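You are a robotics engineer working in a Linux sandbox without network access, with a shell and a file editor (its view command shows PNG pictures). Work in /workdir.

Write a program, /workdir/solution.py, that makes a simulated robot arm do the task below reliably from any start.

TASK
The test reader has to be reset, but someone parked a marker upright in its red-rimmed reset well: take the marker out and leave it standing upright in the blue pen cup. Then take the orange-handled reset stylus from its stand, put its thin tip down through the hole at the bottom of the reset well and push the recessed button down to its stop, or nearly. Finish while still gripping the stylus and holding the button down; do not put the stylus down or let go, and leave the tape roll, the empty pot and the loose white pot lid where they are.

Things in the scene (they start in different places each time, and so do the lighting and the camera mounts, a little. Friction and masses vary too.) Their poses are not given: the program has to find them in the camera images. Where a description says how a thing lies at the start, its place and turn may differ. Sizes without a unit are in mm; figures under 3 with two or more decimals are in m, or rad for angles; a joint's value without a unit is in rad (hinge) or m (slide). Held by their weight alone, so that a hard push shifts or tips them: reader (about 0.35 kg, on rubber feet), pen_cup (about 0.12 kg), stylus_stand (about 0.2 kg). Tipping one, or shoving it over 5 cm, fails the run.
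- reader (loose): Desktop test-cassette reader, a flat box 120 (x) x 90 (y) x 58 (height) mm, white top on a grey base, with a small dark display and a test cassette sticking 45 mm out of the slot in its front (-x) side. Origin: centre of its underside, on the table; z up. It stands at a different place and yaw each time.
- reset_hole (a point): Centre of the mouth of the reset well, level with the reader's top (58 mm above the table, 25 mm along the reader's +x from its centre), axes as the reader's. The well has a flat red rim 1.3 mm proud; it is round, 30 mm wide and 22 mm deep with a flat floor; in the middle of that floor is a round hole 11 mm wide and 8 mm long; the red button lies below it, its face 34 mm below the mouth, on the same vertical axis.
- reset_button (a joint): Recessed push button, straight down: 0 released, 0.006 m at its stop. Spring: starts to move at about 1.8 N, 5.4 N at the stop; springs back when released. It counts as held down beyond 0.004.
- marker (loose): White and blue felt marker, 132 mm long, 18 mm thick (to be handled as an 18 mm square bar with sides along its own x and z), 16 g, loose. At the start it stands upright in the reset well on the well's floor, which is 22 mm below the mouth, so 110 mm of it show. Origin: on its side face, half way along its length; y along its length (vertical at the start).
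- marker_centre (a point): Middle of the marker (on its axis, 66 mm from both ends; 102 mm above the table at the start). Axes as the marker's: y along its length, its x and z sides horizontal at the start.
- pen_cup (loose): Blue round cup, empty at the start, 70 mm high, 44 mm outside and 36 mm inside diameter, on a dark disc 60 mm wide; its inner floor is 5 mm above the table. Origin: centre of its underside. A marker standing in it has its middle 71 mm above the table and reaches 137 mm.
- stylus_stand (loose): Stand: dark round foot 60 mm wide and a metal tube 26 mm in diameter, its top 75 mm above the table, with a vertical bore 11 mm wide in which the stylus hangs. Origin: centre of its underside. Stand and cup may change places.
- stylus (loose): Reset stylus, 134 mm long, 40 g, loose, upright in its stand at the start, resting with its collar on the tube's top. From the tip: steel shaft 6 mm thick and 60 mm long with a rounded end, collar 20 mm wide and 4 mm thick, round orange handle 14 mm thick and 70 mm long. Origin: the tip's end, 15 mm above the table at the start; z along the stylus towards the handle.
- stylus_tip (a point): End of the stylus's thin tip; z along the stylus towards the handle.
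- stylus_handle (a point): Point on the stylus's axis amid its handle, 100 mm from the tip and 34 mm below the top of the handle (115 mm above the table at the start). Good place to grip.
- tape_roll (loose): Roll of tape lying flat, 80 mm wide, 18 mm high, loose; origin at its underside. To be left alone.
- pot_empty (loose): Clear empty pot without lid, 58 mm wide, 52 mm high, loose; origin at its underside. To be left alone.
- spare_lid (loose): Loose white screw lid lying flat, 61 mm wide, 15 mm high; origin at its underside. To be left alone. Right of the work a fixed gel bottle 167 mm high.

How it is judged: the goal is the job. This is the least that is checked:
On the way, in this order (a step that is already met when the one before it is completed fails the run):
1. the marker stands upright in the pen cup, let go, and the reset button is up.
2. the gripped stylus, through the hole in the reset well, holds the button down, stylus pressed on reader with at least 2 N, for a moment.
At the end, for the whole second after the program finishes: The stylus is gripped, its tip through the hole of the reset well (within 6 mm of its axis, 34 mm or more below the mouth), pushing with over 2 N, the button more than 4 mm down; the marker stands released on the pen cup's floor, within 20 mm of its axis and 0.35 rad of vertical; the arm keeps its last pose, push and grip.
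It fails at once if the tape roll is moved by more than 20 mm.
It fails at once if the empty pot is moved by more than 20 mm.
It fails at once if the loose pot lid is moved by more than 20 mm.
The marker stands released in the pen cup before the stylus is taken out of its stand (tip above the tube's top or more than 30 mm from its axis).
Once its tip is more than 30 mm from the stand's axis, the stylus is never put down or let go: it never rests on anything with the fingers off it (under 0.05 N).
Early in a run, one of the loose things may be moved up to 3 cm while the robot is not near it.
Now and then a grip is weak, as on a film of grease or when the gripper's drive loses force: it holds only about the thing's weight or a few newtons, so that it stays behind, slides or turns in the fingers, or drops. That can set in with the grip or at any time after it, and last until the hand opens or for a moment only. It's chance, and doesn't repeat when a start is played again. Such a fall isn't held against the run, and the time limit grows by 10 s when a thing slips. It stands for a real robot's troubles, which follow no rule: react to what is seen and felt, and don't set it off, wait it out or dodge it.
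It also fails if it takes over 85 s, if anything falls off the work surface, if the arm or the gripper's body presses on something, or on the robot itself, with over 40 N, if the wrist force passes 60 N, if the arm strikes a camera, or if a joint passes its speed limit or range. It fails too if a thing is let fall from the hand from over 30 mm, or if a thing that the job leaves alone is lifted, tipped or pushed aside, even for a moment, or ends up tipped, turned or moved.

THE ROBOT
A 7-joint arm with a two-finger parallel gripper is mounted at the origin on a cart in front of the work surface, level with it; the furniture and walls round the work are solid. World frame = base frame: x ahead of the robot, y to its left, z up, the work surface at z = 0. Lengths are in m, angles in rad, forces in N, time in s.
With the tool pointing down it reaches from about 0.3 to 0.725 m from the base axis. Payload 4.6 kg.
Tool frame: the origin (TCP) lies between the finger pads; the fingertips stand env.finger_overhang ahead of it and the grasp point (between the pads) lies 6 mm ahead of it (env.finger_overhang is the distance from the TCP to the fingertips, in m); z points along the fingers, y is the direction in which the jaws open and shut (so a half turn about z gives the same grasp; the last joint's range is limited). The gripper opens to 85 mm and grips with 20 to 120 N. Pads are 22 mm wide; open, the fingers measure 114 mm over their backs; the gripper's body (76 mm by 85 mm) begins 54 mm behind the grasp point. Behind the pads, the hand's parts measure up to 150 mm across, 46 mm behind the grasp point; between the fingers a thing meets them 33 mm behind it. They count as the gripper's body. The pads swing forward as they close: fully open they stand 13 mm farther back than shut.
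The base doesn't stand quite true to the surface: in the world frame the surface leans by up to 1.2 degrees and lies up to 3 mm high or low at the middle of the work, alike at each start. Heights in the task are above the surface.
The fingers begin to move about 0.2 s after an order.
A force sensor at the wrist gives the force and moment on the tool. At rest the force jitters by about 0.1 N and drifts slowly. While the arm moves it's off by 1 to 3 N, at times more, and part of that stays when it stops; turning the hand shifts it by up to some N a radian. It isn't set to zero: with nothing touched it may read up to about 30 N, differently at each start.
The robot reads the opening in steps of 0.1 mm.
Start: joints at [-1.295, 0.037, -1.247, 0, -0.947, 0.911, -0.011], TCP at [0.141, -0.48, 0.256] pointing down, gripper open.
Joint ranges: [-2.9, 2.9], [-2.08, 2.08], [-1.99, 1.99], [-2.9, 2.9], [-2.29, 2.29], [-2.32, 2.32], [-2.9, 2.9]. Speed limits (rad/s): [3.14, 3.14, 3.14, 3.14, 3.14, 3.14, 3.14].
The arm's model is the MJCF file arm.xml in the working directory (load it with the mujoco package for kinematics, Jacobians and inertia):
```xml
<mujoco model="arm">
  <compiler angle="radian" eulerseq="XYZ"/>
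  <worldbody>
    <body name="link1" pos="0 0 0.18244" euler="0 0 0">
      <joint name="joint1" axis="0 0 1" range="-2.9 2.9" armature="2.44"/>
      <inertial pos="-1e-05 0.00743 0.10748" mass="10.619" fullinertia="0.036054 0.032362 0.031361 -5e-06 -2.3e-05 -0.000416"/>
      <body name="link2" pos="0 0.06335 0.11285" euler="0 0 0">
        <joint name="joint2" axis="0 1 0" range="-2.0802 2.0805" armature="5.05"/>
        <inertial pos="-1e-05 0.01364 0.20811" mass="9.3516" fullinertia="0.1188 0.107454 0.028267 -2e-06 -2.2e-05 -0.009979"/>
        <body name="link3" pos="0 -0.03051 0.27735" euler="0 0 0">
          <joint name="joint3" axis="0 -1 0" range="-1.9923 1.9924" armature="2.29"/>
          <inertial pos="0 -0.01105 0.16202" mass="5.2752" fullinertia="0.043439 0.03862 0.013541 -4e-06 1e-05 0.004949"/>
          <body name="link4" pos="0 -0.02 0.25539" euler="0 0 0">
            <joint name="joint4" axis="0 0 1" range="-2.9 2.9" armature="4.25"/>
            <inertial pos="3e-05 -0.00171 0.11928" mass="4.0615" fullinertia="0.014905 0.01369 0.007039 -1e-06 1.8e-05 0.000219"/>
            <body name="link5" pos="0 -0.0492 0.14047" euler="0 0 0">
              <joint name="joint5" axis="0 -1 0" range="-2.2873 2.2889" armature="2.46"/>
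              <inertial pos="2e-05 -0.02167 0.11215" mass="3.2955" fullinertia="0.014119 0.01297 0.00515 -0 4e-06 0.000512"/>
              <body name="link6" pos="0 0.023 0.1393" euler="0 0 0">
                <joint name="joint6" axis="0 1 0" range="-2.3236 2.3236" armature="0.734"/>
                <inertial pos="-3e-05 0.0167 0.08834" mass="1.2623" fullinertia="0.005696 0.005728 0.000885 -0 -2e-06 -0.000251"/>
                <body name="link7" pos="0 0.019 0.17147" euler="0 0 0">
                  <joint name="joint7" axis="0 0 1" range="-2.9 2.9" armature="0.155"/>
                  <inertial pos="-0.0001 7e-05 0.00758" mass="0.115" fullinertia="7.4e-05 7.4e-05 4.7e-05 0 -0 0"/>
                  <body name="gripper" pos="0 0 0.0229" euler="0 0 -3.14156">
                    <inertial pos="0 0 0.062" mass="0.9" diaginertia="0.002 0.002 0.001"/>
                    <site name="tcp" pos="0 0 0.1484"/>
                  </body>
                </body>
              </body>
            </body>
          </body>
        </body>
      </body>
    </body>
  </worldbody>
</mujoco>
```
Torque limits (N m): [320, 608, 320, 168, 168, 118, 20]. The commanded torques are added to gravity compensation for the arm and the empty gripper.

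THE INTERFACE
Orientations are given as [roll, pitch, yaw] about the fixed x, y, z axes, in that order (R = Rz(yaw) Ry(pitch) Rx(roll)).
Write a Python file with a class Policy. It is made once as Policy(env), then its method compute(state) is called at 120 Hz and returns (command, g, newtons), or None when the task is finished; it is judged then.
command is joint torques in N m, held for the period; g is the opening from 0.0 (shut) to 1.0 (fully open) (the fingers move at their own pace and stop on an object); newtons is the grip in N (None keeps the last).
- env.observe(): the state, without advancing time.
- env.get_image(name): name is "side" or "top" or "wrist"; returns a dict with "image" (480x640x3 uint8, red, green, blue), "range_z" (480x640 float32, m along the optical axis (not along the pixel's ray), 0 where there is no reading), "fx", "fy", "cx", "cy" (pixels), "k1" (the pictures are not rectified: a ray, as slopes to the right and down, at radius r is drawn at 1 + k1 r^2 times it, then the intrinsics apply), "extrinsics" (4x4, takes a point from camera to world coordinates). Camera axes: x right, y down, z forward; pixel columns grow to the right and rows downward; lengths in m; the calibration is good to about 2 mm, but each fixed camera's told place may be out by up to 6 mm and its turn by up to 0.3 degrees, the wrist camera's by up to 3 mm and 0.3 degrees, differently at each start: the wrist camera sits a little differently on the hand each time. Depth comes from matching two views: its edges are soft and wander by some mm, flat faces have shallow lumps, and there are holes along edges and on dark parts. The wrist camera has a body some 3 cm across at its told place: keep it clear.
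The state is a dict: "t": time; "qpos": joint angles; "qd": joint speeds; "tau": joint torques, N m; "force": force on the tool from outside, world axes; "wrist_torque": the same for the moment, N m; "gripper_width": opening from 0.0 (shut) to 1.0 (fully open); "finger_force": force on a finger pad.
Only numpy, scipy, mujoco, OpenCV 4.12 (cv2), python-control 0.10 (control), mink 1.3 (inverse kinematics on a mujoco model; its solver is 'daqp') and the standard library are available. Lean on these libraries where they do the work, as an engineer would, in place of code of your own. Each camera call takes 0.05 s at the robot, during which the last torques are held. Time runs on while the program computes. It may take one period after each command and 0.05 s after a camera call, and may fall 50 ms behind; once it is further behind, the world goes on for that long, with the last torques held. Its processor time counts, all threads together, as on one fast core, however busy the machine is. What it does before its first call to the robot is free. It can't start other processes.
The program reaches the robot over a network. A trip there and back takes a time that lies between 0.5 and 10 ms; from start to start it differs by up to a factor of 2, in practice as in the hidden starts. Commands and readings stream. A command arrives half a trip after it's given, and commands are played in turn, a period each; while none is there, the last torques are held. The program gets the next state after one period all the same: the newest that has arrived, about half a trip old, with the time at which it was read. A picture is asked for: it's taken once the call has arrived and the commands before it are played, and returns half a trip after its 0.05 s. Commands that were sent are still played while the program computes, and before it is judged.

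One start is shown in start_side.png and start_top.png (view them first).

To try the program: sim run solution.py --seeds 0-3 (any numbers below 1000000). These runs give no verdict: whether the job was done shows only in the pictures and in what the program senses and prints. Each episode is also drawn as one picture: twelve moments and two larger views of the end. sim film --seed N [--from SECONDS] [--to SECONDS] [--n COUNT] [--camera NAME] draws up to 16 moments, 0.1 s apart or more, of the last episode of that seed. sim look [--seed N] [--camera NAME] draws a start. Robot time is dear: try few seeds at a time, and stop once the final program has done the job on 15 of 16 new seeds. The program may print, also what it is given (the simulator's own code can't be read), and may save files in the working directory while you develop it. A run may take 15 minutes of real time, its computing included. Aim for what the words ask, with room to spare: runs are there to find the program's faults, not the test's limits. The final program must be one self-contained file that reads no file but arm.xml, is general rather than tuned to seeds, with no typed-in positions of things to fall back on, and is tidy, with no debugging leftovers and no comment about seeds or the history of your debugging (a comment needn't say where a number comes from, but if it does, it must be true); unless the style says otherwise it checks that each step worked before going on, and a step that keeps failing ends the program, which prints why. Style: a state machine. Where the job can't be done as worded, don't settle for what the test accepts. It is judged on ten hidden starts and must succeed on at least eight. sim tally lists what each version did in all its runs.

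View /workdir/start_side.png

View /workdir/start_top.png

```bash
cd /workdir; ls -la; sim --help; cat arm.xml | head -5; nproc; python -V
```

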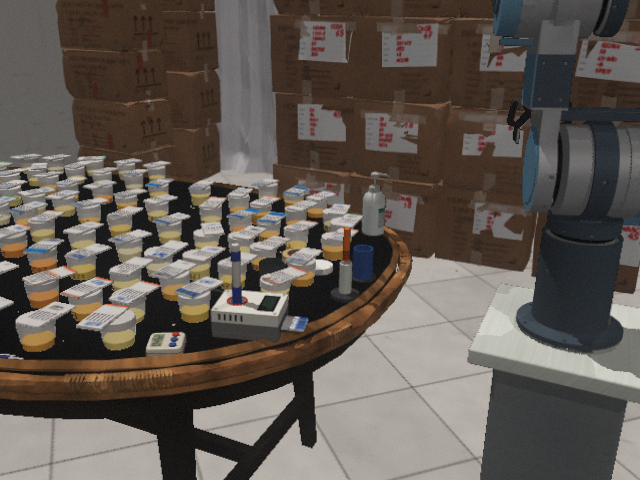

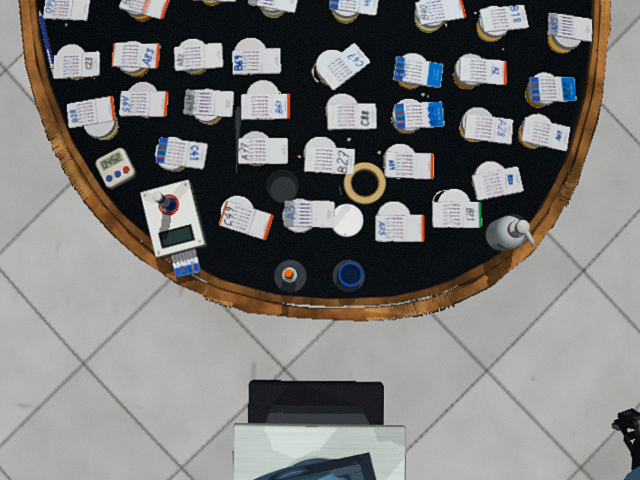

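```text
total 1056
drwxr-xr-x  3 agent agent   4096 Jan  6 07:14 .
drwxr-xr-x 23 root  root    4096 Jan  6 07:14 ..
-rw-r--r--  1 agent agent   2422 Jan  1  1970 arm.xml
drwxr-xr-x  2 agent agent   4096 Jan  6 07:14 pics
-rw-r--r--  1 agent agent 510080 Jan  1  1970 start_side.png
-rw-r--r--  1 agent agent 551811 Jan  1  1970 start_top.png
usage: sim [-h] {run,look,film,tally} ...

positional arguments:
  {run,look,film,tally}

options:
  -h, --help            show this help message and exit
<mujoco model="arm">
  <compiler angle="radian" eulerseq="XYZ"/>
  <worldbody>
    <body name="link1" pos="0 0 0.18244" euler="0 0 0">
      <joint name="joint1" axis="0 0 1" range="-2.9 2.9" armature="2.44"/>
4
Python 3.13.15
```

```bash
cd /workdir; for c in run look film tally; do sim $c --help; done; ls pics; sim tally
```

```bash
cd /workdir; mkdir -p data; cat > grab.py <<'E'
import numpy as np, pickle, time, os
class Policy:
    def __init__(s, env):
        s.env=env; s.n=0
        print([a for a in dir(env) if not a.startswith('_')], env.finger_overhang)
    def compute(s, st):
        if s.n==0:
            print(st)
            d={n:s.env.get_image(n) for n in ('side','top','wrist')}
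            d['state']=st
            for n in ('side','top','wrist'): print(n,{k:v for k,v in d[n].items() if k not in('image','range_z')})
            pickle.dump(d,open('data/start_%d.pkl'%(time.time()*1000),'wb'))
        s.n+=1
        if s.n>3: return None
        return np.zeros(7),1.0,None
E
time sim run grab.py --seeds 0-5; ls data pics
```

```text
usage: sim run [-h] [--seeds SEEDS] [--film] program

positional arguments:
  program

options:
  -h, --help     show this help message and exit
  --seeds SEEDS
  --film
usage: sim look [-h] [--seed SEED] [--camera CAMERA]

options:
  -h, --help       show this help message and exit
  --seed SEED
  --camera CAMERA
usage: sim film [-h] [--seed SEED] [--from START] [--to STOP] [--n N]
                [--camera CAMERA]

options:
  -h, --help       show this help message and exit
  --seed SEED
  --from START
  --to STOP
  --n N
  --camera CAMERA
usage: sim tally [-h] [program]

positional arguments:
  program

options:
  -h, --help  show this help message and exit
no runs yet
```

```text
seed 0: ran (1.48 s)
  peaks (forces smoothed over 0.04 s; joint_speed as a share of its limit): {'wrist_N': 0.05, 'joint_speed': 0.0}
  printed:
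    ['Unreachable', 'finger_overhang', 'get_image', 'observe'] 0.025
    {'t': 0.0, 'qpos': array([-1.29530541e+00,  3.71793435e-02, -1.24720027e+00,  6.04930695e-05,
           -9.47184592e-01,  9.10684208e-01, -1.12914909e-02]), 'qd': array([-2.39960010e-03, -9.94795851e-04, -1.97785945e-03, -7.79356529e-05,
            1.12556105e-03,  3.67231043e-03,  3.63854584e-04]), 'tau': array([ 6.00167866e-02, -5.09907920e+01,  4.83275110e+01, -2.43645929e+00,
            5.23196362e+00,  4.02412632e-02,  6.46768536e-02]), 'force': array([  9.00447301,  17.38593594, -29.12650281]), 'wrist_torque': array([ 0.5876992 , -0.02828215,  0.16231928]), 'finger_force': 0.0, 'gripper_width': 0.999718969555035}
    side {'fx': 625.7614436069925, 'fy': 625.7614436069925, 'cx': 318.3089305142889, 'cy': 240.13707022193736, 'k1': 0.041109433598527645, 'extrinsics': array([[-0.91574414, -0.12164395,  0.38290393, -0.01016355],
           [-0.40158478,  0.30544445, -0.86338482,  1.1580332 ],
           [-0.01193034, -0.94440798, -0.32855933,  0.52850999],
           [ 0.        ,  0.        ,  0.        ,  1.        ]])}
    top {'fx': 775.6389086982662, 'fy': 775.6389086982662, 'cx': 324.1517756573248, 'cy': 236.2942530573665, 'k1': -0.2142509940220435, 'extrinsics': array([[ 0.00265688, -0.99434363,  0.10617764,  0.38059698],
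           [-0.99994589, -0.00370968, -0.00971918,  0.04643437],
           [ 0.01005809, -0.10614607, -0.99429968,  1.39901283],
           [ 0.        ,  0.        ,  0.        ,  1.        ]])}
    wrist {'fx': 397.0090000002431, 'fy': 397.0090000002431, 'cx': 319.93460736532495, 'cy': 233.6528218150772, 'k1': -0.04272329375549666, 'extrinsics': array([[-9.59103488e-01, -2.70285305e-01, -8.40616090e-02,
             1.59356440e-01],
           [-2.83055092e-01,  9.16419482e-01,  2.82940182e-01,
            -5.52837367e-01],
           [ 5.61122690e-04,  2.95162982e-01, -9.55446754e-01,
             3.73283385e-01],
           [ 0.00000000e+00,  0.00000000e+00,  0.00000000e+00,
             1.00000000e+00]])}
seed 1: ran (1.48 s)
  peaks (forces smoothed over 0.04 s; joint_speed as a share of its limit): {'wrist_N': 0.05, 'joint_speed': 0.0}
  printed:
    ['Unreachable', 'finger_overhang', 'get_image', 'observe'] 0.025
    {'t': 0.0, 'qpos': array([-1.29529997e+00,  3.71843244e-02, -1.24720784e+00,  5.50832199e-05,
           -9.47183056e-01,  9.10698584e-01, -1.13022334e-02]), 'qd': array([-0.002051  , -0.00010947,  0.00257035,  0.00198438,  0.0014248 ,
            0.00186279,  0.00104683]), 'tau': array([  0.06945037, -50.92059725,  48.36125618,  -2.35290022,
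             5.29449227,   0.06720099,   0.06357779]), 'force': array([  2.61097307, -16.51795259,  -7.5091364 ]), 'wrist_torque': array([ 0.04503297, -0.02437609,  0.04781933]), 'finger_force': 0.0, 'gripper_width': 0.999718969555035}
    side {'fx': 625.7614436069925, 'fy': 625.7614436069925, 'cx': 318.3089305142889, 'cy': 240.13707022193736, 'k1': 0.041109433598527645, 'extrinsics': array([[-0.92265091, -0.12999001,  0.36306735,  0.00739514],
           [-0.38560128,  0.32365487, -0.86403656,  1.16321612],
           [-0.00519239, -0.93720335, -0.34874477,  0.55168847],
           [ 0.        ,  0.        ,  0.        ,  1.        ]])}
    top {'fx': 775.6389086982662, 'fy': 775.6389086982662, 'cx': 324.1517756573248, 'cy': 236.2942530573665, 'k1': -0.2142509940220435, 'extrinsics': array([[-0.01926899, -0.99647363,  0.08166401,  0.38037773],
           [-0.9997265 ,  0.01812024, -0.01478472,  0.03570715],
           [ 0.01325281, -0.08192656, -0.99655025,  1.3946172 ],
           [ 0.        ,  0.        ,  0.        ,  1.        ]])}
    wrist {'fx': 397.0090000002431, 'fy': 397.0090000002431, 'cx': 319.93460736532495, 'cy': 233.6528218150772, 'k1': -0.04272329375549666, 'extrinsics': array([[-9.59103488e-01, -2.70285305e-01, -8.40616090e-02,
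             1.59357258e-01],
           [-2.83055092e-01,  9.16419482e-01,  2.82940182e-01,
            -5.52837140e-01],
           [ 5.61122690e-04,  2.95162982e-01, -9.55446754e-01,
             3.73281914e-01],
           [ 0.00000000e+00,  0.00000000e+00,  0.00000000e+00,
             1.00000000e+00]])}
seed 2: ran (1.48 s)
  peaks (forces smoothed over 0.04 s; joint_speed as a share of its limit): {'wrist_N': 0.05, 'joint_speed': 0.0}
  printed:
    ['Unreachable', 'finger_overhang', 'get_image', 'observe'] 0.025
    {'t': 0.0, 'qpos': array([-1.29529266e+00,  3.71845104e-02, -1.24720435e+00,  5.99862501e-05,
           -9.47188969e-01,  9.10702944e-01, -1.12986113e-02]), 'qd': array([ 0.00147037,  0.00084168,  0.00142509, -0.00181588,  0.00113052,
            0.00064641,  0.00030993]), 'tau': array([ 5.87504454e-02, -5.09850281e+01,  4.82563445e+01, -2.43722495e+00,
            5.25119424e+00,  4.50052848e-02, -1.12499278e-02]), 'force': array([ -0.67253185,  -6.34087654, -24.98052336]), 'wrist_torque': array([ 0.1236926 , -0.37544358,  0.09025755]), 'finger_force': 0.0, 'gripper_width': 0.999718969555035}
    side {'fx': 625.7614436069925, 'fy': 625.7614436069925, 'cx': 318.3089305142889, 'cy': 240.13707022193736, 'k1': 0.041109433598527645, 'extrinsics': array([[-0.91353081, -0.11900556,  0.3889719 ,  0.01247919],
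           [-0.40616705,  0.31889591, -0.85634907,  1.15812313],
           [-0.02213125, -0.94028882, -0.33965738,  0.54682257],
           [ 0.        ,  0.        ,  0.        ,  1.        ]])}
    top {'fx': 775.6389086982662, 'fy': 775.6389086982662, 'cx': 324.1517756573248, 'cy': 236.2942530573665, 'k1': -0.2142509940220435, 'extrinsics': array([[-0.02932005, -0.99425463,  0.10294693,  0.36662023],
           [-0.99956729,  0.02892097, -0.00536733,  0.02842095],
           [ 0.00235917, -0.10305975, -0.99467237,  1.42353328],
           [ 0.        ,  0.        ,  0.        ,  1.        ]])}
    wrist {'fx': 397.0090000002431, 'fy': 397.0090000002431, 'cx': 319.93460736532495, 'cy': 233.6528218150772, 'k1': -0.04272329375549666, 'extrinsics': array([[-9.59103538e-01, -2.70285092e-01, -8.40617137e-02,
             1.59358552e-01],
           [-2.83054920e-01,  9.16419506e-01,  2.82940278e-01,
            -5.52838067e-01],
           [ 5.61254925e-04,  2.95163104e-01, -9.55446716e-01,
             3.73280087e-01],
           [ 0.00000000e+00,  0.00000000e+00,  0.00000000e+00,
             1.00000000e+00]])}
seed 3: ran (1.48 s)
  peaks (forces smoothed over 0.04 s; joint_speed as a share of its limit): {'wrist_N': 0.05, 'joint_speed': 0.0}
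  printed:
    ['Unreachable', 'finger_overhang', 'get_image', 'observe'] 0.025
    {'t': 0.0, 'qpos': array([-1.29529793e+00,  3.71835325e-02, -1.24720978e+00,  5.93686119e-05,
           -9.47175742e-01,  9.10695720e-01, -1.12968976e-02]), 'qd': array([ 2.26004738e-04,  1.31217667e-03, -4.73995298e-04, -1.26083223e-03,
           -2.44395088e-05, -1.39723647e-03, -9.52918065e-07]), 'tau': array([  0.13001647, -50.95505251,  48.29299242,  -2.50133055,
             5.2493693 ,   0.08574811,   0.07822775]), 'force': array([ 8.18906015, -0.05408105,  0.72343698]), 'wrist_torque': array([-0.00968129, -0.10937713,  0.06090197]), 'finger_force': 0.0, 'gripper_width': 0.999718969555035}
    side {'fx': 625.7614436069925, 'fy': 625.7614436069925, 'cx': 318.3089305142889, 'cy': 240.13707022193736, 'k1': 0.041109433598527645, 'extrinsics': array([[-0.9021722 , -0.17358561,  0.3949093 , -0.01056483],
           [-0.43034786,  0.29899833, -0.85170459,  1.15563914],
           [ 0.02976644, -0.93833258, -0.34445018,  0.54351599],
           [ 0.        ,  0.        ,  0.        ,  1.        ]])}
    top {'fx': 775.6389086982662, 'fy': 775.6389086982662, 'cx': 324.1517756573248, 'cy': 236.2942530573665, 'k1': -0.2142509940220435, 'extrinsics': array([[-0.01247795, -0.99593054,  0.08925614,  0.38187571],
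           [-0.99991186,  0.01202318, -0.00563096,  0.02795297],
           [ 0.0045349 , -0.08931854, -0.99599279,  1.4184694 ],
           [ 0.        ,  0.        ,  0.        ,  1.        ]])}
    wrist {'fx': 397.0090000002431, 'fy': 397.0090000002431, 'cx': 319.93460736532495, 'cy': 233.6528218150772, 'k1': -0.04272329375549666, 'extrinsics': array([[-9.59103488e-01, -2.70285305e-01, -8.40616090e-02,
             1.59357199e-01],
           [-2.83055092e-01,  9.16419482e-01,  2.82940182e-01,
            -5.52837884e-01],
           [ 5.61122690e-04,  2.95162982e-01, -9.55446754e-01,
             3.73282458e-01],
           [ 0.00000000e+00,  0.00000000e+00,  0.00000000e+00,
             1.00000000e+00]])}
seed 4: ran (1.48 s)
  peaks (forces smoothed over 0.04 s; joint_speed as a share of its limit): {'wrist_N': 0.05, 'joint_speed': 0.0}
  printed:
    ['Unreachable', 'finger_overhang', 'get_image', 'observe'] 0.025
    {'t': 0.0, 'qpos': array([-1.29529869e+00,  3.71845532e-02, -1.24720588e+00,  6.37265164e-05,
           -9.47181923e-01,  9.10695350e-01, -1.13086916e-02]), 'qd': array([-7.04943995e-04, -1.06612186e-03, -1.09797642e-03,  4.84293108e-04,
            8.89863075e-04, -4.24273479e-04, -7.13388819e-06]), 'tau': array([ 8.39410707e-02, -5.10418371e+01,  4.82673410e+01, -2.42435204e+00,
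            5.21743682e+00,  1.37415319e-01, -2.82546109e-02]), 'force': array([-20.35673641,  -1.68335315,  -6.16866832]), 'wrist_torque': array([-0.08305926,  0.55442514,  0.17289206]), 'finger_force': 0.0, 'gripper_width': 0.999718969555035}
    side {'fx': 625.7614436069925, 'fy': 625.7614436069925, 'cx': 318.3089305142889, 'cy': 240.13707022193736, 'k1': 0.041109433598527645, 'extrinsics': array([[-0.90727409, -0.16350166,  0.38745444, -0.00358829],
           [-0.41965372,  0.29221851, -0.8593597 ,  1.16449107],
           [ 0.02728538, -0.94227148, -0.33373636,  0.55222888],
           [ 0.        ,  0.        ,  0.        ,  1.        ]])}
    top {'fx': 775.6389086982662, 'fy': 775.6389086982662, 'cx': 324.1517756573248, 'cy': 236.2942530573665, 'k1': -0.2142509940220435, 'extrinsics': array([[-0.03283588, -0.99359214,  0.10815023,  0.38257126],
           [-0.99937013,  0.03118297, -0.01693979,  0.03388587],
           [ 0.0134588 , -0.10863834, -0.99399023,  1.39123209],
           [ 0.        ,  0.        ,  0.        ,  1.        ]])}
    wrist {'fx': 397.0090000002431, 'fy': 397.0090000002431, 'cx': 319.93460736532495, 'cy': 233.6528218150772, 'k1': -0.04272329375549666, 'extrinsics': array([[-9.59103488e-01, -2.70285305e-01, -8.40616090e-02,
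             1.59357074e-01],
           [-2.83055092e-01,  9.16419482e-01,  2.82940182e-01,
            -5.52836571e-01],
           [ 5.61122690e-04,  2.95162982e-01, -9.55446754e-01,
             3.73281871e-01],
           [ 0.00000000e+00,  0.00000000e+00,  0.00000000e+00,
             1.00000000e+00]])}
seed 5: ran (1.48 s)
  peaks (forces smoothed over 0.04 s; joint_speed as a share of its limit): {'wrist_N': 0.05, 'joint_speed': 0.0}
  printed:
    ['Unreachable', 'finger_overhang', 'get_image', 'observe'] 0.025
    {'t': 0.0, 'qpos': array([-1.29529752e+00,  3.71787903e-02, -1.24720730e+00,  5.10804844e-05,
           -9.47180890e-01,  9.10688521e-01, -1.13103377e-02]), 'qd': array([-0.00118496, -0.00212067,  0.00072138, -0.0001151 ,  0.00102636,
           -0.0029534 , -0.00138929]), 'tau': array([ 1.13219149e-01, -5.10588862e+01,  4.83316756e+01, -2.53364081e+00,
            5.20477000e+00,  2.75725185e-02,  9.33222928e-02]), 'force': array([  4.01147344, -20.46134509,  -3.98888592]), 'wrist_torque': array([-1.38419467, -0.14248836, -0.64184751]), 'finger_force': 0.0, 'gripper_width': 0.999718969555035}
    side {'fx': 625.7614436069925, 'fy': 625.7614436069925, 'cx': 318.3089305142889, 'cy': 240.13707022193736, 'k1': 0.041109433598527645, 'extrinsics': array([[-0.92016485, -0.11917851,  0.37295192,  0.0183653 ],
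           [-0.39106654,  0.32614938, -0.86063555,  1.15290603],
           [-0.01906878, -0.93777559, -0.34671792,  0.53766444],
           [ 0.        ,  0.        ,  0.        ,  1.        ]])}
    top {'fx': 775.6389086982662, 'fy': 775.6389086982662, 'cx': 324.1517756573248, 'cy': 236.2942530573665, 'k1': -0.2142509940220435, 'extrinsics': array([[-0.01981315, -0.99328178,  0.114012  ,  0.35695984],
           [-0.99975365,  0.01854186, -0.01220027,  0.03431786],
           [ 0.01000431, -0.11422564, -0.99340446,  1.42121168],
           [ 0.        ,  0.        ,  0.        ,  1.        ]])}
    wrist {'fx': 397.0090000002431, 'fy': 397.0090000002431, 'cx': 319.93460736532495, 'cy': 233.6528218150772, 'k1': -0.04272329375549666, 'extrinsics': array([[-9.59103488e-01, -2.70285305e-01, -8.40616090e-02,
             1.59358247e-01],
           [-2.83055092e-01,  9.16419482e-01,  2.82940182e-01,
            -5.52838333e-01],
           [ 5.61122690e-04,  2.95162982e-01, -9.55446754e-01,
             3.73281028e-01],
           [ 0.00000000e+00,  0.00000000e+00,  0.00000000e+00,
             1.00000000e+00]])}
seed 0 drawn, picture: /workdir/pics/film_6_0.png
seed 1 drawn, picture: /workdir/pics/film_6_1.png
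seed 2 drawn, picture: /workdir/pics/film_6_2.png
seed 3 drawn, picture: /workdir/pics/film_6_3.png
seed 4 drawn, picture: /workdir/pics/film_6_4.png
seed 5 drawn, picture: /workdir/pics/film_6_5.png
6 run
data:
start_1799219688975.pkl
start_1799219689006.pkl
start_1799219689083.pkl
start_1799219695675.pkl
start_1799219696013.pkl

pics:
film_6_0.png
film_6_1.png
film_6_2.png
film_6_3.png
film_6_4.png
film_6_5.png

real	0m35.290s
user	0m0.030s
sys	0m0.000s
```

```bash
cd /workdir; cat > v.py <<'E'
import pickle,glob,cv2,numpy as np
fs=sorted(glob.glob('data/start_*'))
ims=[];
for f in fs:
    d=pickle.load(open(f,'rb'))
    ims.append(d['top']['image'][100:340,60:580])
ims.append(pickle.load(open(fs[0],'rb'))['wrist']['image'][240:480,60:580])
im=np.vstack([np.hstack(ims[i:i+2]) for i in (0,2,4)])
cv2.imwrite('o.png',cv2.resize(im[...,::-1],None,fx=1.6,fy=1.6))
d=pickle.load(open(fs[0],'rb'))
def cloud(c):
    v,u=np.mgrid[:480,:640]; x=(u-c['cx'])/c['fx'];y=(v-c['cy'])/c['fy'];a,b=x,y
    for _ in range(6):
        s=1+c['k1']*(a*a+b*b);a,b=x/s,y/s
    z=c['range_z'];return np.stack([a*z,b*z,z],-1)@c['extrinsics'][:3,:3].T+c['extrinsics'][:3,3]
o=[]
for n in('top','side'):
    P=cloud(d[n]);h=cv2.applyColorMap(np.clip((P[...,2]+.02)/.18*255,0,255).astype('u1'),cv2.COLORMAP_TURBO);h[d[n]['range_z']==0]=0
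    o.append(np.hstack([d[n]['image'][...,::-1],h]))
cv2.imwrite('o2.png',cv2.resize(np.vstack(o),None,fx=1.4,fy=1.4))
E
python v.py
```

View /workdir/o.png

View /workdir/o2.png

View /workdir/pics/film_6_0.png

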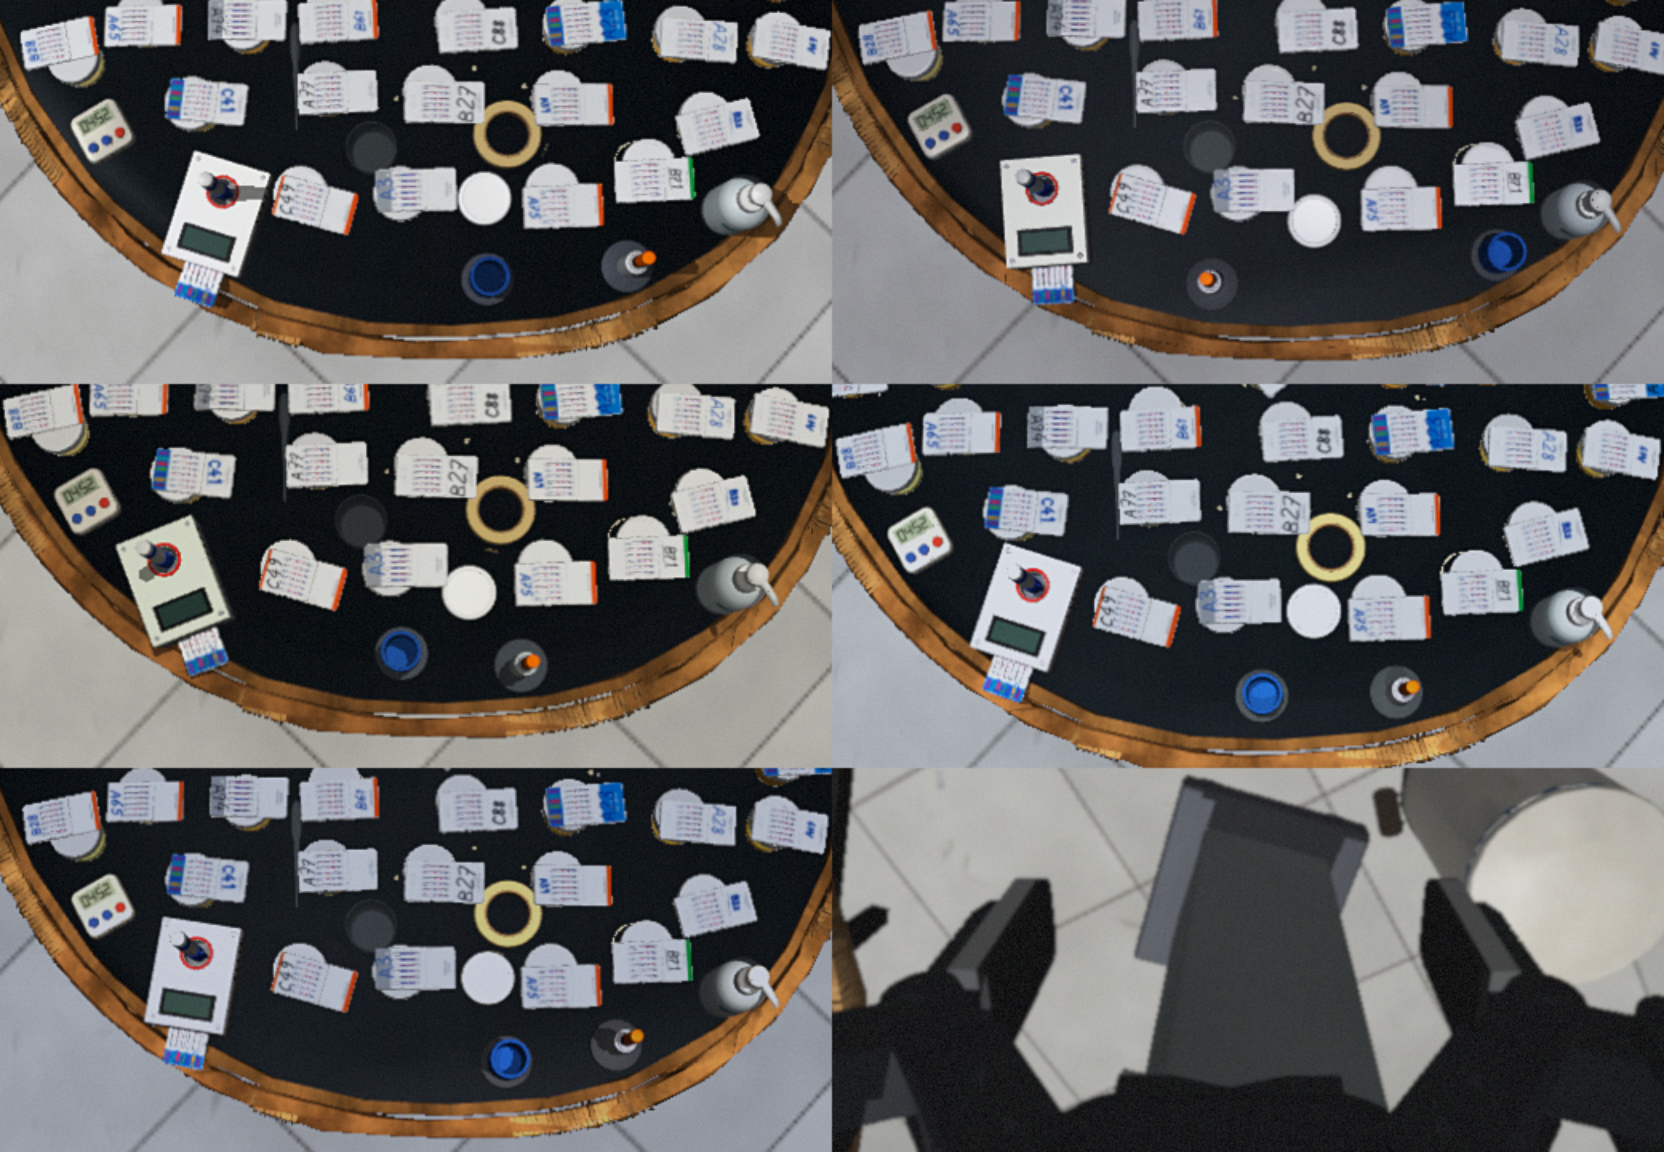

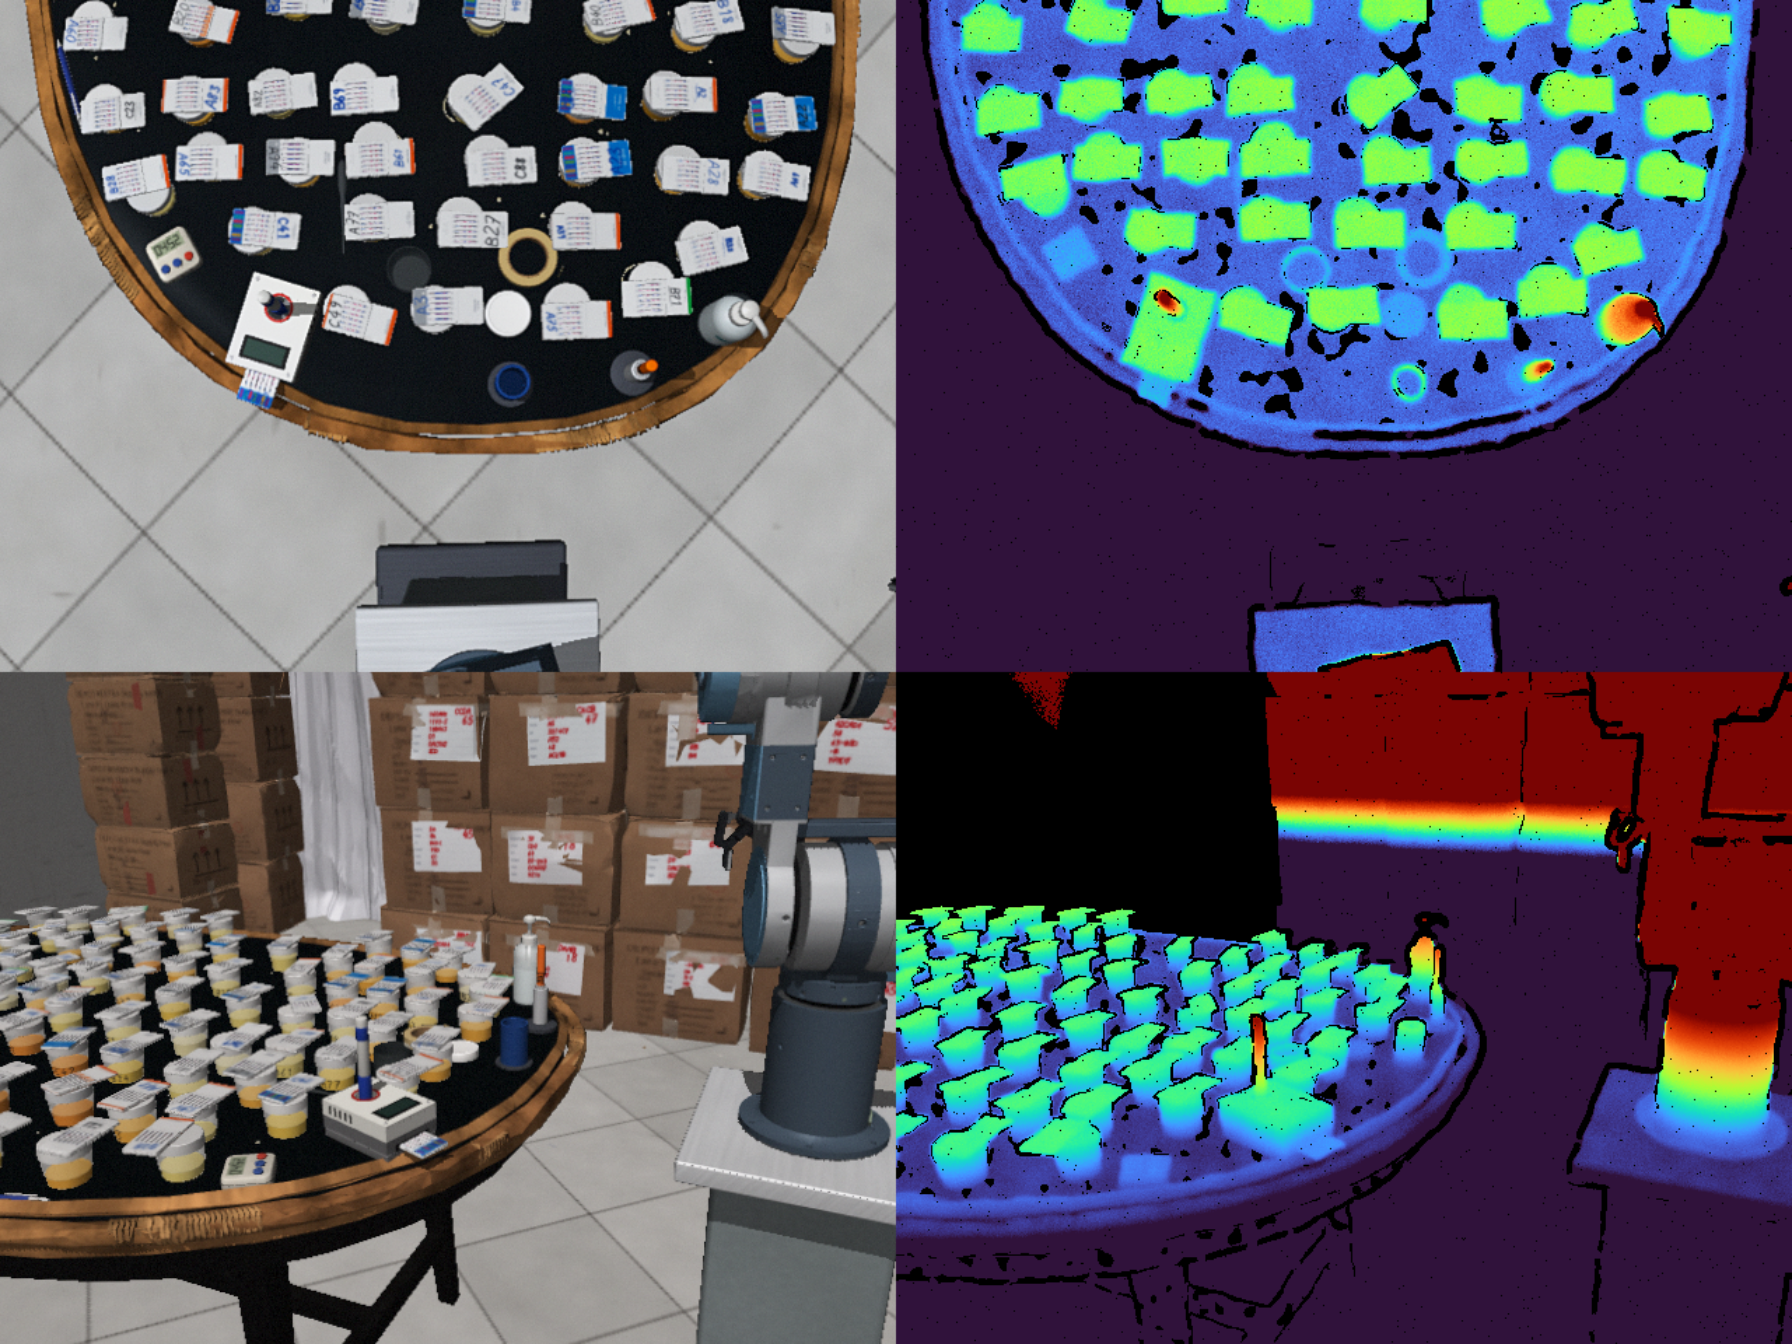

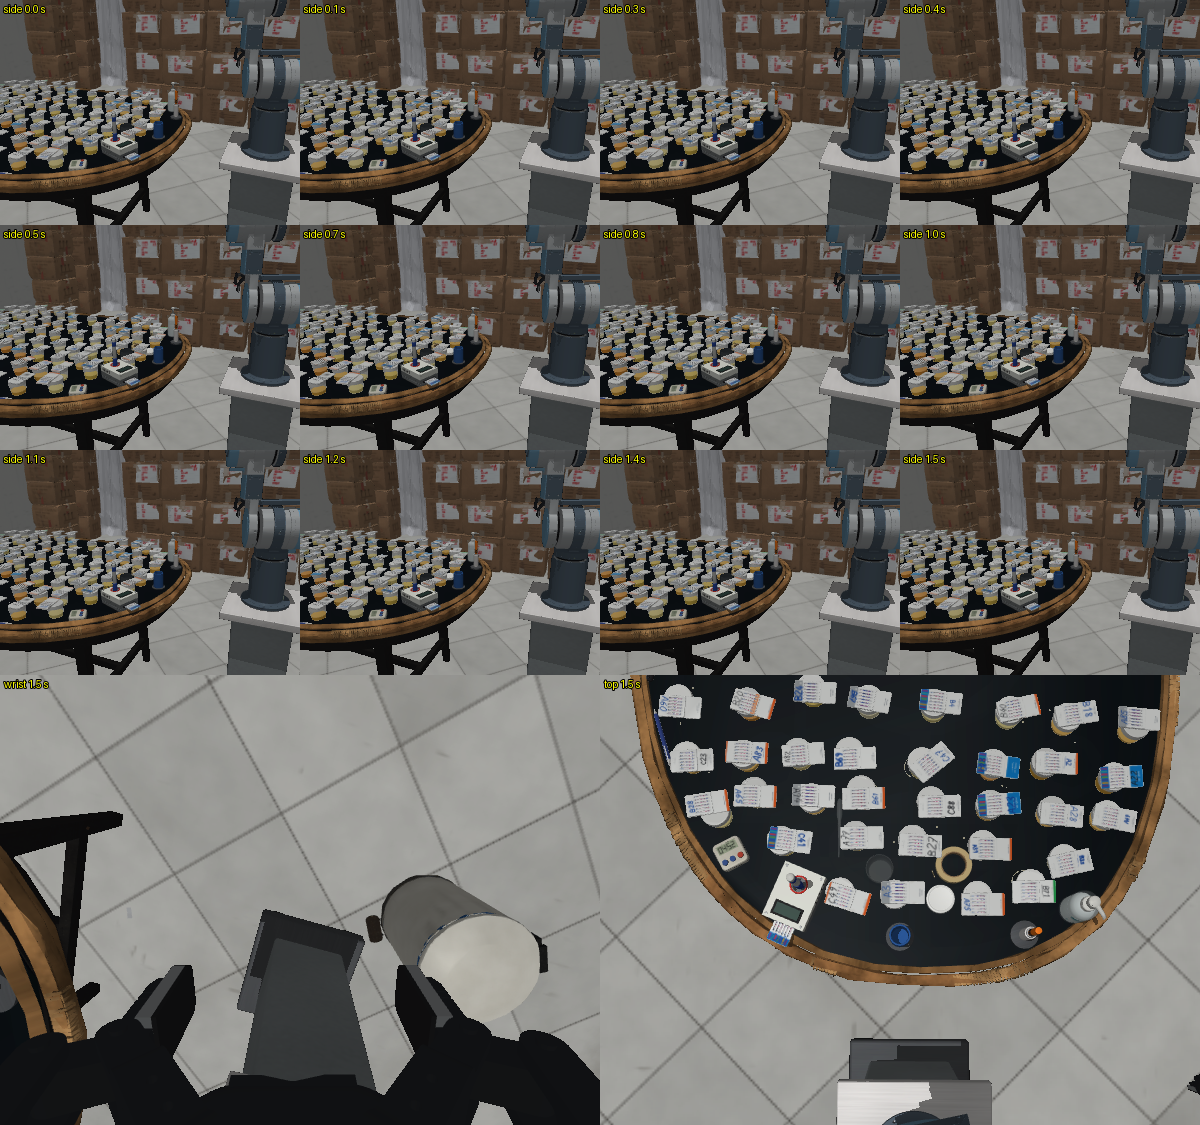

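```bash
cd /workdir; cat > core.py <<'E'
import cv2
import mink
import mujoco
import numpy as np
from scipy import ndimage
from scipy.optimize import least_squares
from scipy.spatial.transform import Rotation, Slerp

cv2.setNumThreads(1)
DT = 1 / 120
UP = np.array([0.0, 0.0, 1.0])

def down(yaw):
    c, s = np.cos(yaw), np.sin(yaw)
    return np.array([[c, s, 0], [s, -c, 0], [0, 0, -1.0]])

class Arm:
    def __init__(s):
        s.model = mujoco.MjModel.from_xml_path("arm.xml")
        s.data = mujoco.MjData(s.model)
        s.config = mink.Configuration(s.model)
        s.task = mink.FrameTask("tcp", "site", 1.0, 0.5, lm_damping=1e-3)
        s.posture = mink.PostureTask(s.model, cost=[0,0,0,0.02,0.0,0,0])
        s.limits=[mink.ConfigurationLimit(s.model, min_distance_from_limits=0.06)]
        s.M=np.zeros((7,7)); s.integ=np.zeros(7)
    def fk(s,q):
        s.data.qpos[:]=q; mujoco.mj_kinematics(s.model,s.data)
        return s.data.site_xpos[0].copy(), s.data.site_xmat[0].reshape(3,3).copy()
    def start(s,q):
        s.config.update(q); s.posture.set_target(q); s.q=q.copy(); s.v=np.zeros(7)
        s.p,s.R=s.fk(q)
    def torque(s,q,qd):
        s.task.set_target(mink.SE3.from_rotation_and_translation(mink.SO3.from_matrix(s.R),s.p))
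        v=mink.solve_ik(s.config,[s.task,s.posture],DT,'daqp',1e-6,limits=s.limits)
        v=v/max(1,abs(v).max()/2.4)
        s.config.integrate_inplace(v,DT)
        a=np.clip((v-s.v)/DT,-15,15); e=s.q-q; ed=s.v-qd
        s.e=e
        s.data.qpos[:]=q; s.data.qvel[:]=0
        mujoco.mj_forward(s.model,s.data); mujoco.mj_fullM(s.model,s.data,s.M) if False else None
        w=22
        s.integ+=DT*e*w*w*4
        acc=a+w*w*e+1.6*w*ed+s.integ
        tau=np.zeros(7); mujoco.mj_mulM(s.model,s.data,tau,acc)
        s.q=s.config.q.copy(); s.v=v
        return tau

def cloud(c):
    v,u=np.mgrid[:480,:640]; x=(u-c['cx'])/c['fx'];y=(v-c['cy'])/c['fy'];a,b=x,y
    for _ in range(4):
        s=1+c['k1']*(a*a+b*b);a,b=x/s,y/s
    z=c['range_z'];P=np.stack([a*z,b*z,z],-1)@c['extrinsics'][:3,:3].T+c['extrinsics'][:3,3]
    P[z==0]=np.nan
    return P
def coarse(c):
    P=cloud(c); hsv=cv2.cvtColor(c['image'],cv2.COLOR_RGB2HSV).astype(int); H,S,V=hsv.transpose(2,0,1)
    z=P[...,2]; ws=(np.hypot(P[...,0],P[...,1])<.75)&(P[...,0]>.3)
    def big(m):
        l,n=ndimage.label(m); k=np.argmax(np.bincount(l.ravel())[1:])+1; return l==k
    sty=np.median(P[big(ws&(H<22)&(H>5)&(S>150)&(z>.1))],0)
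    cup=np.mean(P[big(ws&(H>100)&(H<125)&(S>130)&(P[...,0]<.55)&(P[...,1]<.18))],0)
    mk=np.median(P[big(ws&(z>.13)&(P[...,1]>.15))],0)
    return mk,cup,sty
E
cat > explore_body.py <<'E'
import pickle,time
class Policy:
    def __init__(s,env):
        s.env=env; s.arm=Arm(); s.g=1.; s.gen=s.run(); s.log=[]; s.shots=[]
    def compute(s,st):
        s.st=st
        try: next(s.gen)
        except StopIteration:
            pickle.dump((s.shots,s.log),open('data/ex_%d.pkl'%(abs(s.f0)*1000),'wb')); print('id',int(abs(s.f0)*1000)); return None
        tau=s.arm.torque(st['qpos'],st['qd'])
        s.log.append(np.r_[st['t'],s.arm.e,s.arm.v,tau,st['force'],s.arm.fk(st['qpos'])[0]-s.arm.p,st['gripper_width'],st['finger_force']])
        return tau,s.g,40
    def move(s,p,R,T):
        p0=s.arm.p.copy(); R0=s.arm.R.copy(); rv=Rotation.from_matrix(R@R0.T).as_rotvec(); n=int(T/DT)
        for i in range(1,n+1):
            u=i/n; u=u**3*(10-15*u+6*u*u); s.arm.p=p0+u*(np.array(p)-p0); s.arm.R=Rotation.from_rotvec(u*rv).as_matrix()@R0; yield
    def wait(s,T):
        for _ in range(int(T/DT)): yield
    def shot(s,tag):
        yield from s.wait(.3)
        c=s.env.get_image('wrist'); c['tag']=tag; c['tcp']=s.arm.fk(s.st['qpos']); c['q']=s.st['qpos']; s.shots.append(c)
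        print(tag,np.round(1000*(c['tcp'][0]-s.arm.p),2),np.round(s.st['qpos'],2),np.round(s.st['force'],2))
        yield
    def run(s):
        s.arm.start(s.st['qpos']); s.f0=s.st['force'][0]; print(s.arm.R)
        top=s.env.get_image('top'); top['tag']='top'; s.shots.append(top)
        mk,cup,sty=coarse(top); print(mk,cup,sty)
        yield from s.shot('start')
        y0=np.arctan2(s.arm.R[1,0],s.arm.R[0,0])+1.295
        print(y0)
        yield from s.move([.4,-.3,.3],down(y0-.6),1.5)
        for n,t in(('sty',sty),('cup',cup),('mk',mk)):
            b=np.arctan2(t[1],t[0])+y0
            yield from s.move([t[0],t[1],.22],down(b),1.5); yield from s.shot(n)
            yield from s.move([t[0],t[1],.22],down(b+1.5),1.3); yield from s.shot(n)
            yield from s.move([t[0],t[1],.22],down(b),.9)
            yield from s.move([t[0],t[1],.22],down(b-1.5),1.3); yield from s.shot(n)
        s.g=0; yield from s.wait(1.2); yield from s.shot('shut')
E
cat core.py explore_body.py > explore.py; sim run explore.py --seeds 0-1; ls data
```

```text
seed 0: ran (23.1 s, 0.08 s of it while the program computed)
  peaks (forces smoothed over 0.04 s; joint_speed as a share of its limit): {'wrist_N': 0.84, 'joint_speed': 0.78}
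  printed:
    [[ 2.82852564e-01 -9.59163392e-01 -1.22548464e-04]
     [-9.59163176e-01 -2.82852583e-01  6.46810117e-04]
     [-6.55059735e-04 -6.54079258e-05 -9.99999783e-01]]
    [0.55159455 0.23925862 0.14961904] [0.45394332 0.03231232 0.02241728] [ 0.45663514 -0.22923166  0.12748032]
    start [-0.    0.01 -0.  ] [-1.3   0.04 -1.25  0.   -0.95  0.91 -0.01] [  8.96  17.38 -29.12]
    0.01097055962112048
    sty [ 0.02  0.06 -0.01] [-0.48  0.07 -1.3   0.   -0.92  0.86 -0.02] [  7.65  17.35 -29.15]
    sty [ 0.03  0.07 -0.04] [-0.48  0.07 -1.3   0.   -0.92  0.86 -1.52] [  7.65  15.6  -29.14]
    sty [ 0.    0.02 -0.04] [-0.48  0.07 -1.3  -0.   -0.92  0.86  1.48] [  9.77  17.35 -29.19]
    cup [-0.24 -0.03 -0.42] [ 0.06 -0.11 -1.45 -0.   -1.01  0.79 -0.02] [  7.79  16.56 -28.99]
    cup [ 0.1  -0.01  0.  ] [ 0.06 -0.11 -1.45 -0.   -1.01  0.79 -1.52] [  7.88  15.3  -29.37]
    cup [ 0.01 -0.01  0.01] [ 0.06 -0.11 -1.45 -0.   -1.01  0.79  1.48] [  9.27  17.36 -29.41]
    mk [-0.08  0.08  0.04] [ 0.4   0.36 -1.01  0.   -0.78  1.   -0.02] [  7.95  16.42 -29.22]
    mk [-0.05  0.08  0.04] [ 0.4   0.36 -1.01  0.   -0.78  1.   -1.52] [  8.51  15.13 -29.46]
    mk [-0.03  0.04  0.04] [ 0.4   0.36 -1.01 -0.   -0.78  1.    1.48] [  8.75  17.46 -29.03]
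    shut [-0.   -0.04  0.04] [ 0.4   0.36 -1.01 -0.   -0.78  1.    1.48] [  8.72  17.6  -29.2 ]
    id 9004
seed 1: ran (23.02 s)
  peaks (forces smoothed over 0.04 s; joint_speed as a share of its limit): {'wrist_N': 0.84, 'joint_speed': 0.78}
  printed:
    [[ 2.82866608e-01 -9.59159249e-01 -1.34454538e-04]
     [-9.59159017e-01 -2.82866633e-01  6.69840654e-04]
     [-6.80516561e-04 -6.05122714e-05 -9.99999767e-01]]
    [0.54037315 0.29588679 0.15320837] [0.43930112 0.04045539 0.02252183] [ 0.42009368 -0.08957665  0.1343414 ]
    start [ 0.01  0.   -0.  ] [-1.3   0.04 -1.25  0.   -0.95  0.91 -0.01] [  2.58 -16.43  -7.38]
    0.010985206091139288
    sty [-0.02  0.06 -0.01] [-0.22 -0.19 -1.51  0.   -1.05  0.76 -0.02] [  2.85 -15.49  -7.56]
    sty [-0.03  0.07 -0.01] [-0.22 -0.19 -1.51  0.   -1.05  0.76 -1.52] [  2.23 -15.26  -7.51]
    sty [-0.03  0.02 -0.02] [-0.22 -0.19 -1.51 -0.   -1.05  0.76  1.48] [  2.38 -16.35  -7.33]
    cup [0.04 0.03 0.  ] [ 0.08 -0.15 -1.48 -0.   -1.03  0.78 -0.02] [  2.96 -15.66  -7.46]
    cup [-0.05  0.02 -0.01] [ 0.08 -0.15 -1.48 -0.   -1.03  0.78 -1.52] [  2.22 -14.97  -7.7 ]
    cup [-0.05  0.02 -0.01] [ 0.08 -0.15 -1.48 -0.   -1.03  0.78  1.48] [  2.71 -16.44  -7.73]
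    mk [-0.1   0.08  0.05] [ 0.49  0.41 -0.95 -0.   -0.75  1.03 -0.02] [  2.69 -15.42  -7.75]
    mk [-0.09  0.08  0.05] [ 0.49  0.41 -0.95 -0.   -0.75  1.03 -1.52] [  1.76 -14.98  -7.43]
    mk [-0.01 -0.05  0.05] [ 0.49  0.41 -0.95 -0.   -0.75  1.03  1.48] [  2.61 -16.33  -7.66]
    shut [-0.05 -0.03  0.01] [ 0.49  0.41 -0.95  0.   -0.75  1.03  1.48] [  2.59 -16.45  -7.47]
    id 2610
seed 0 drawn, picture: /workdir/pics/film_8_0.png
seed 1 drawn, picture: /workdir/pics/film_8_1.png
2 run
ex_2610.pkl
ex_9004.pkl
start_1799219688975.pkl
start_1799219689006.pkl
start_1799219689083.pkl
start_1799219695675.pkl
start_1799219696013.pkl
```

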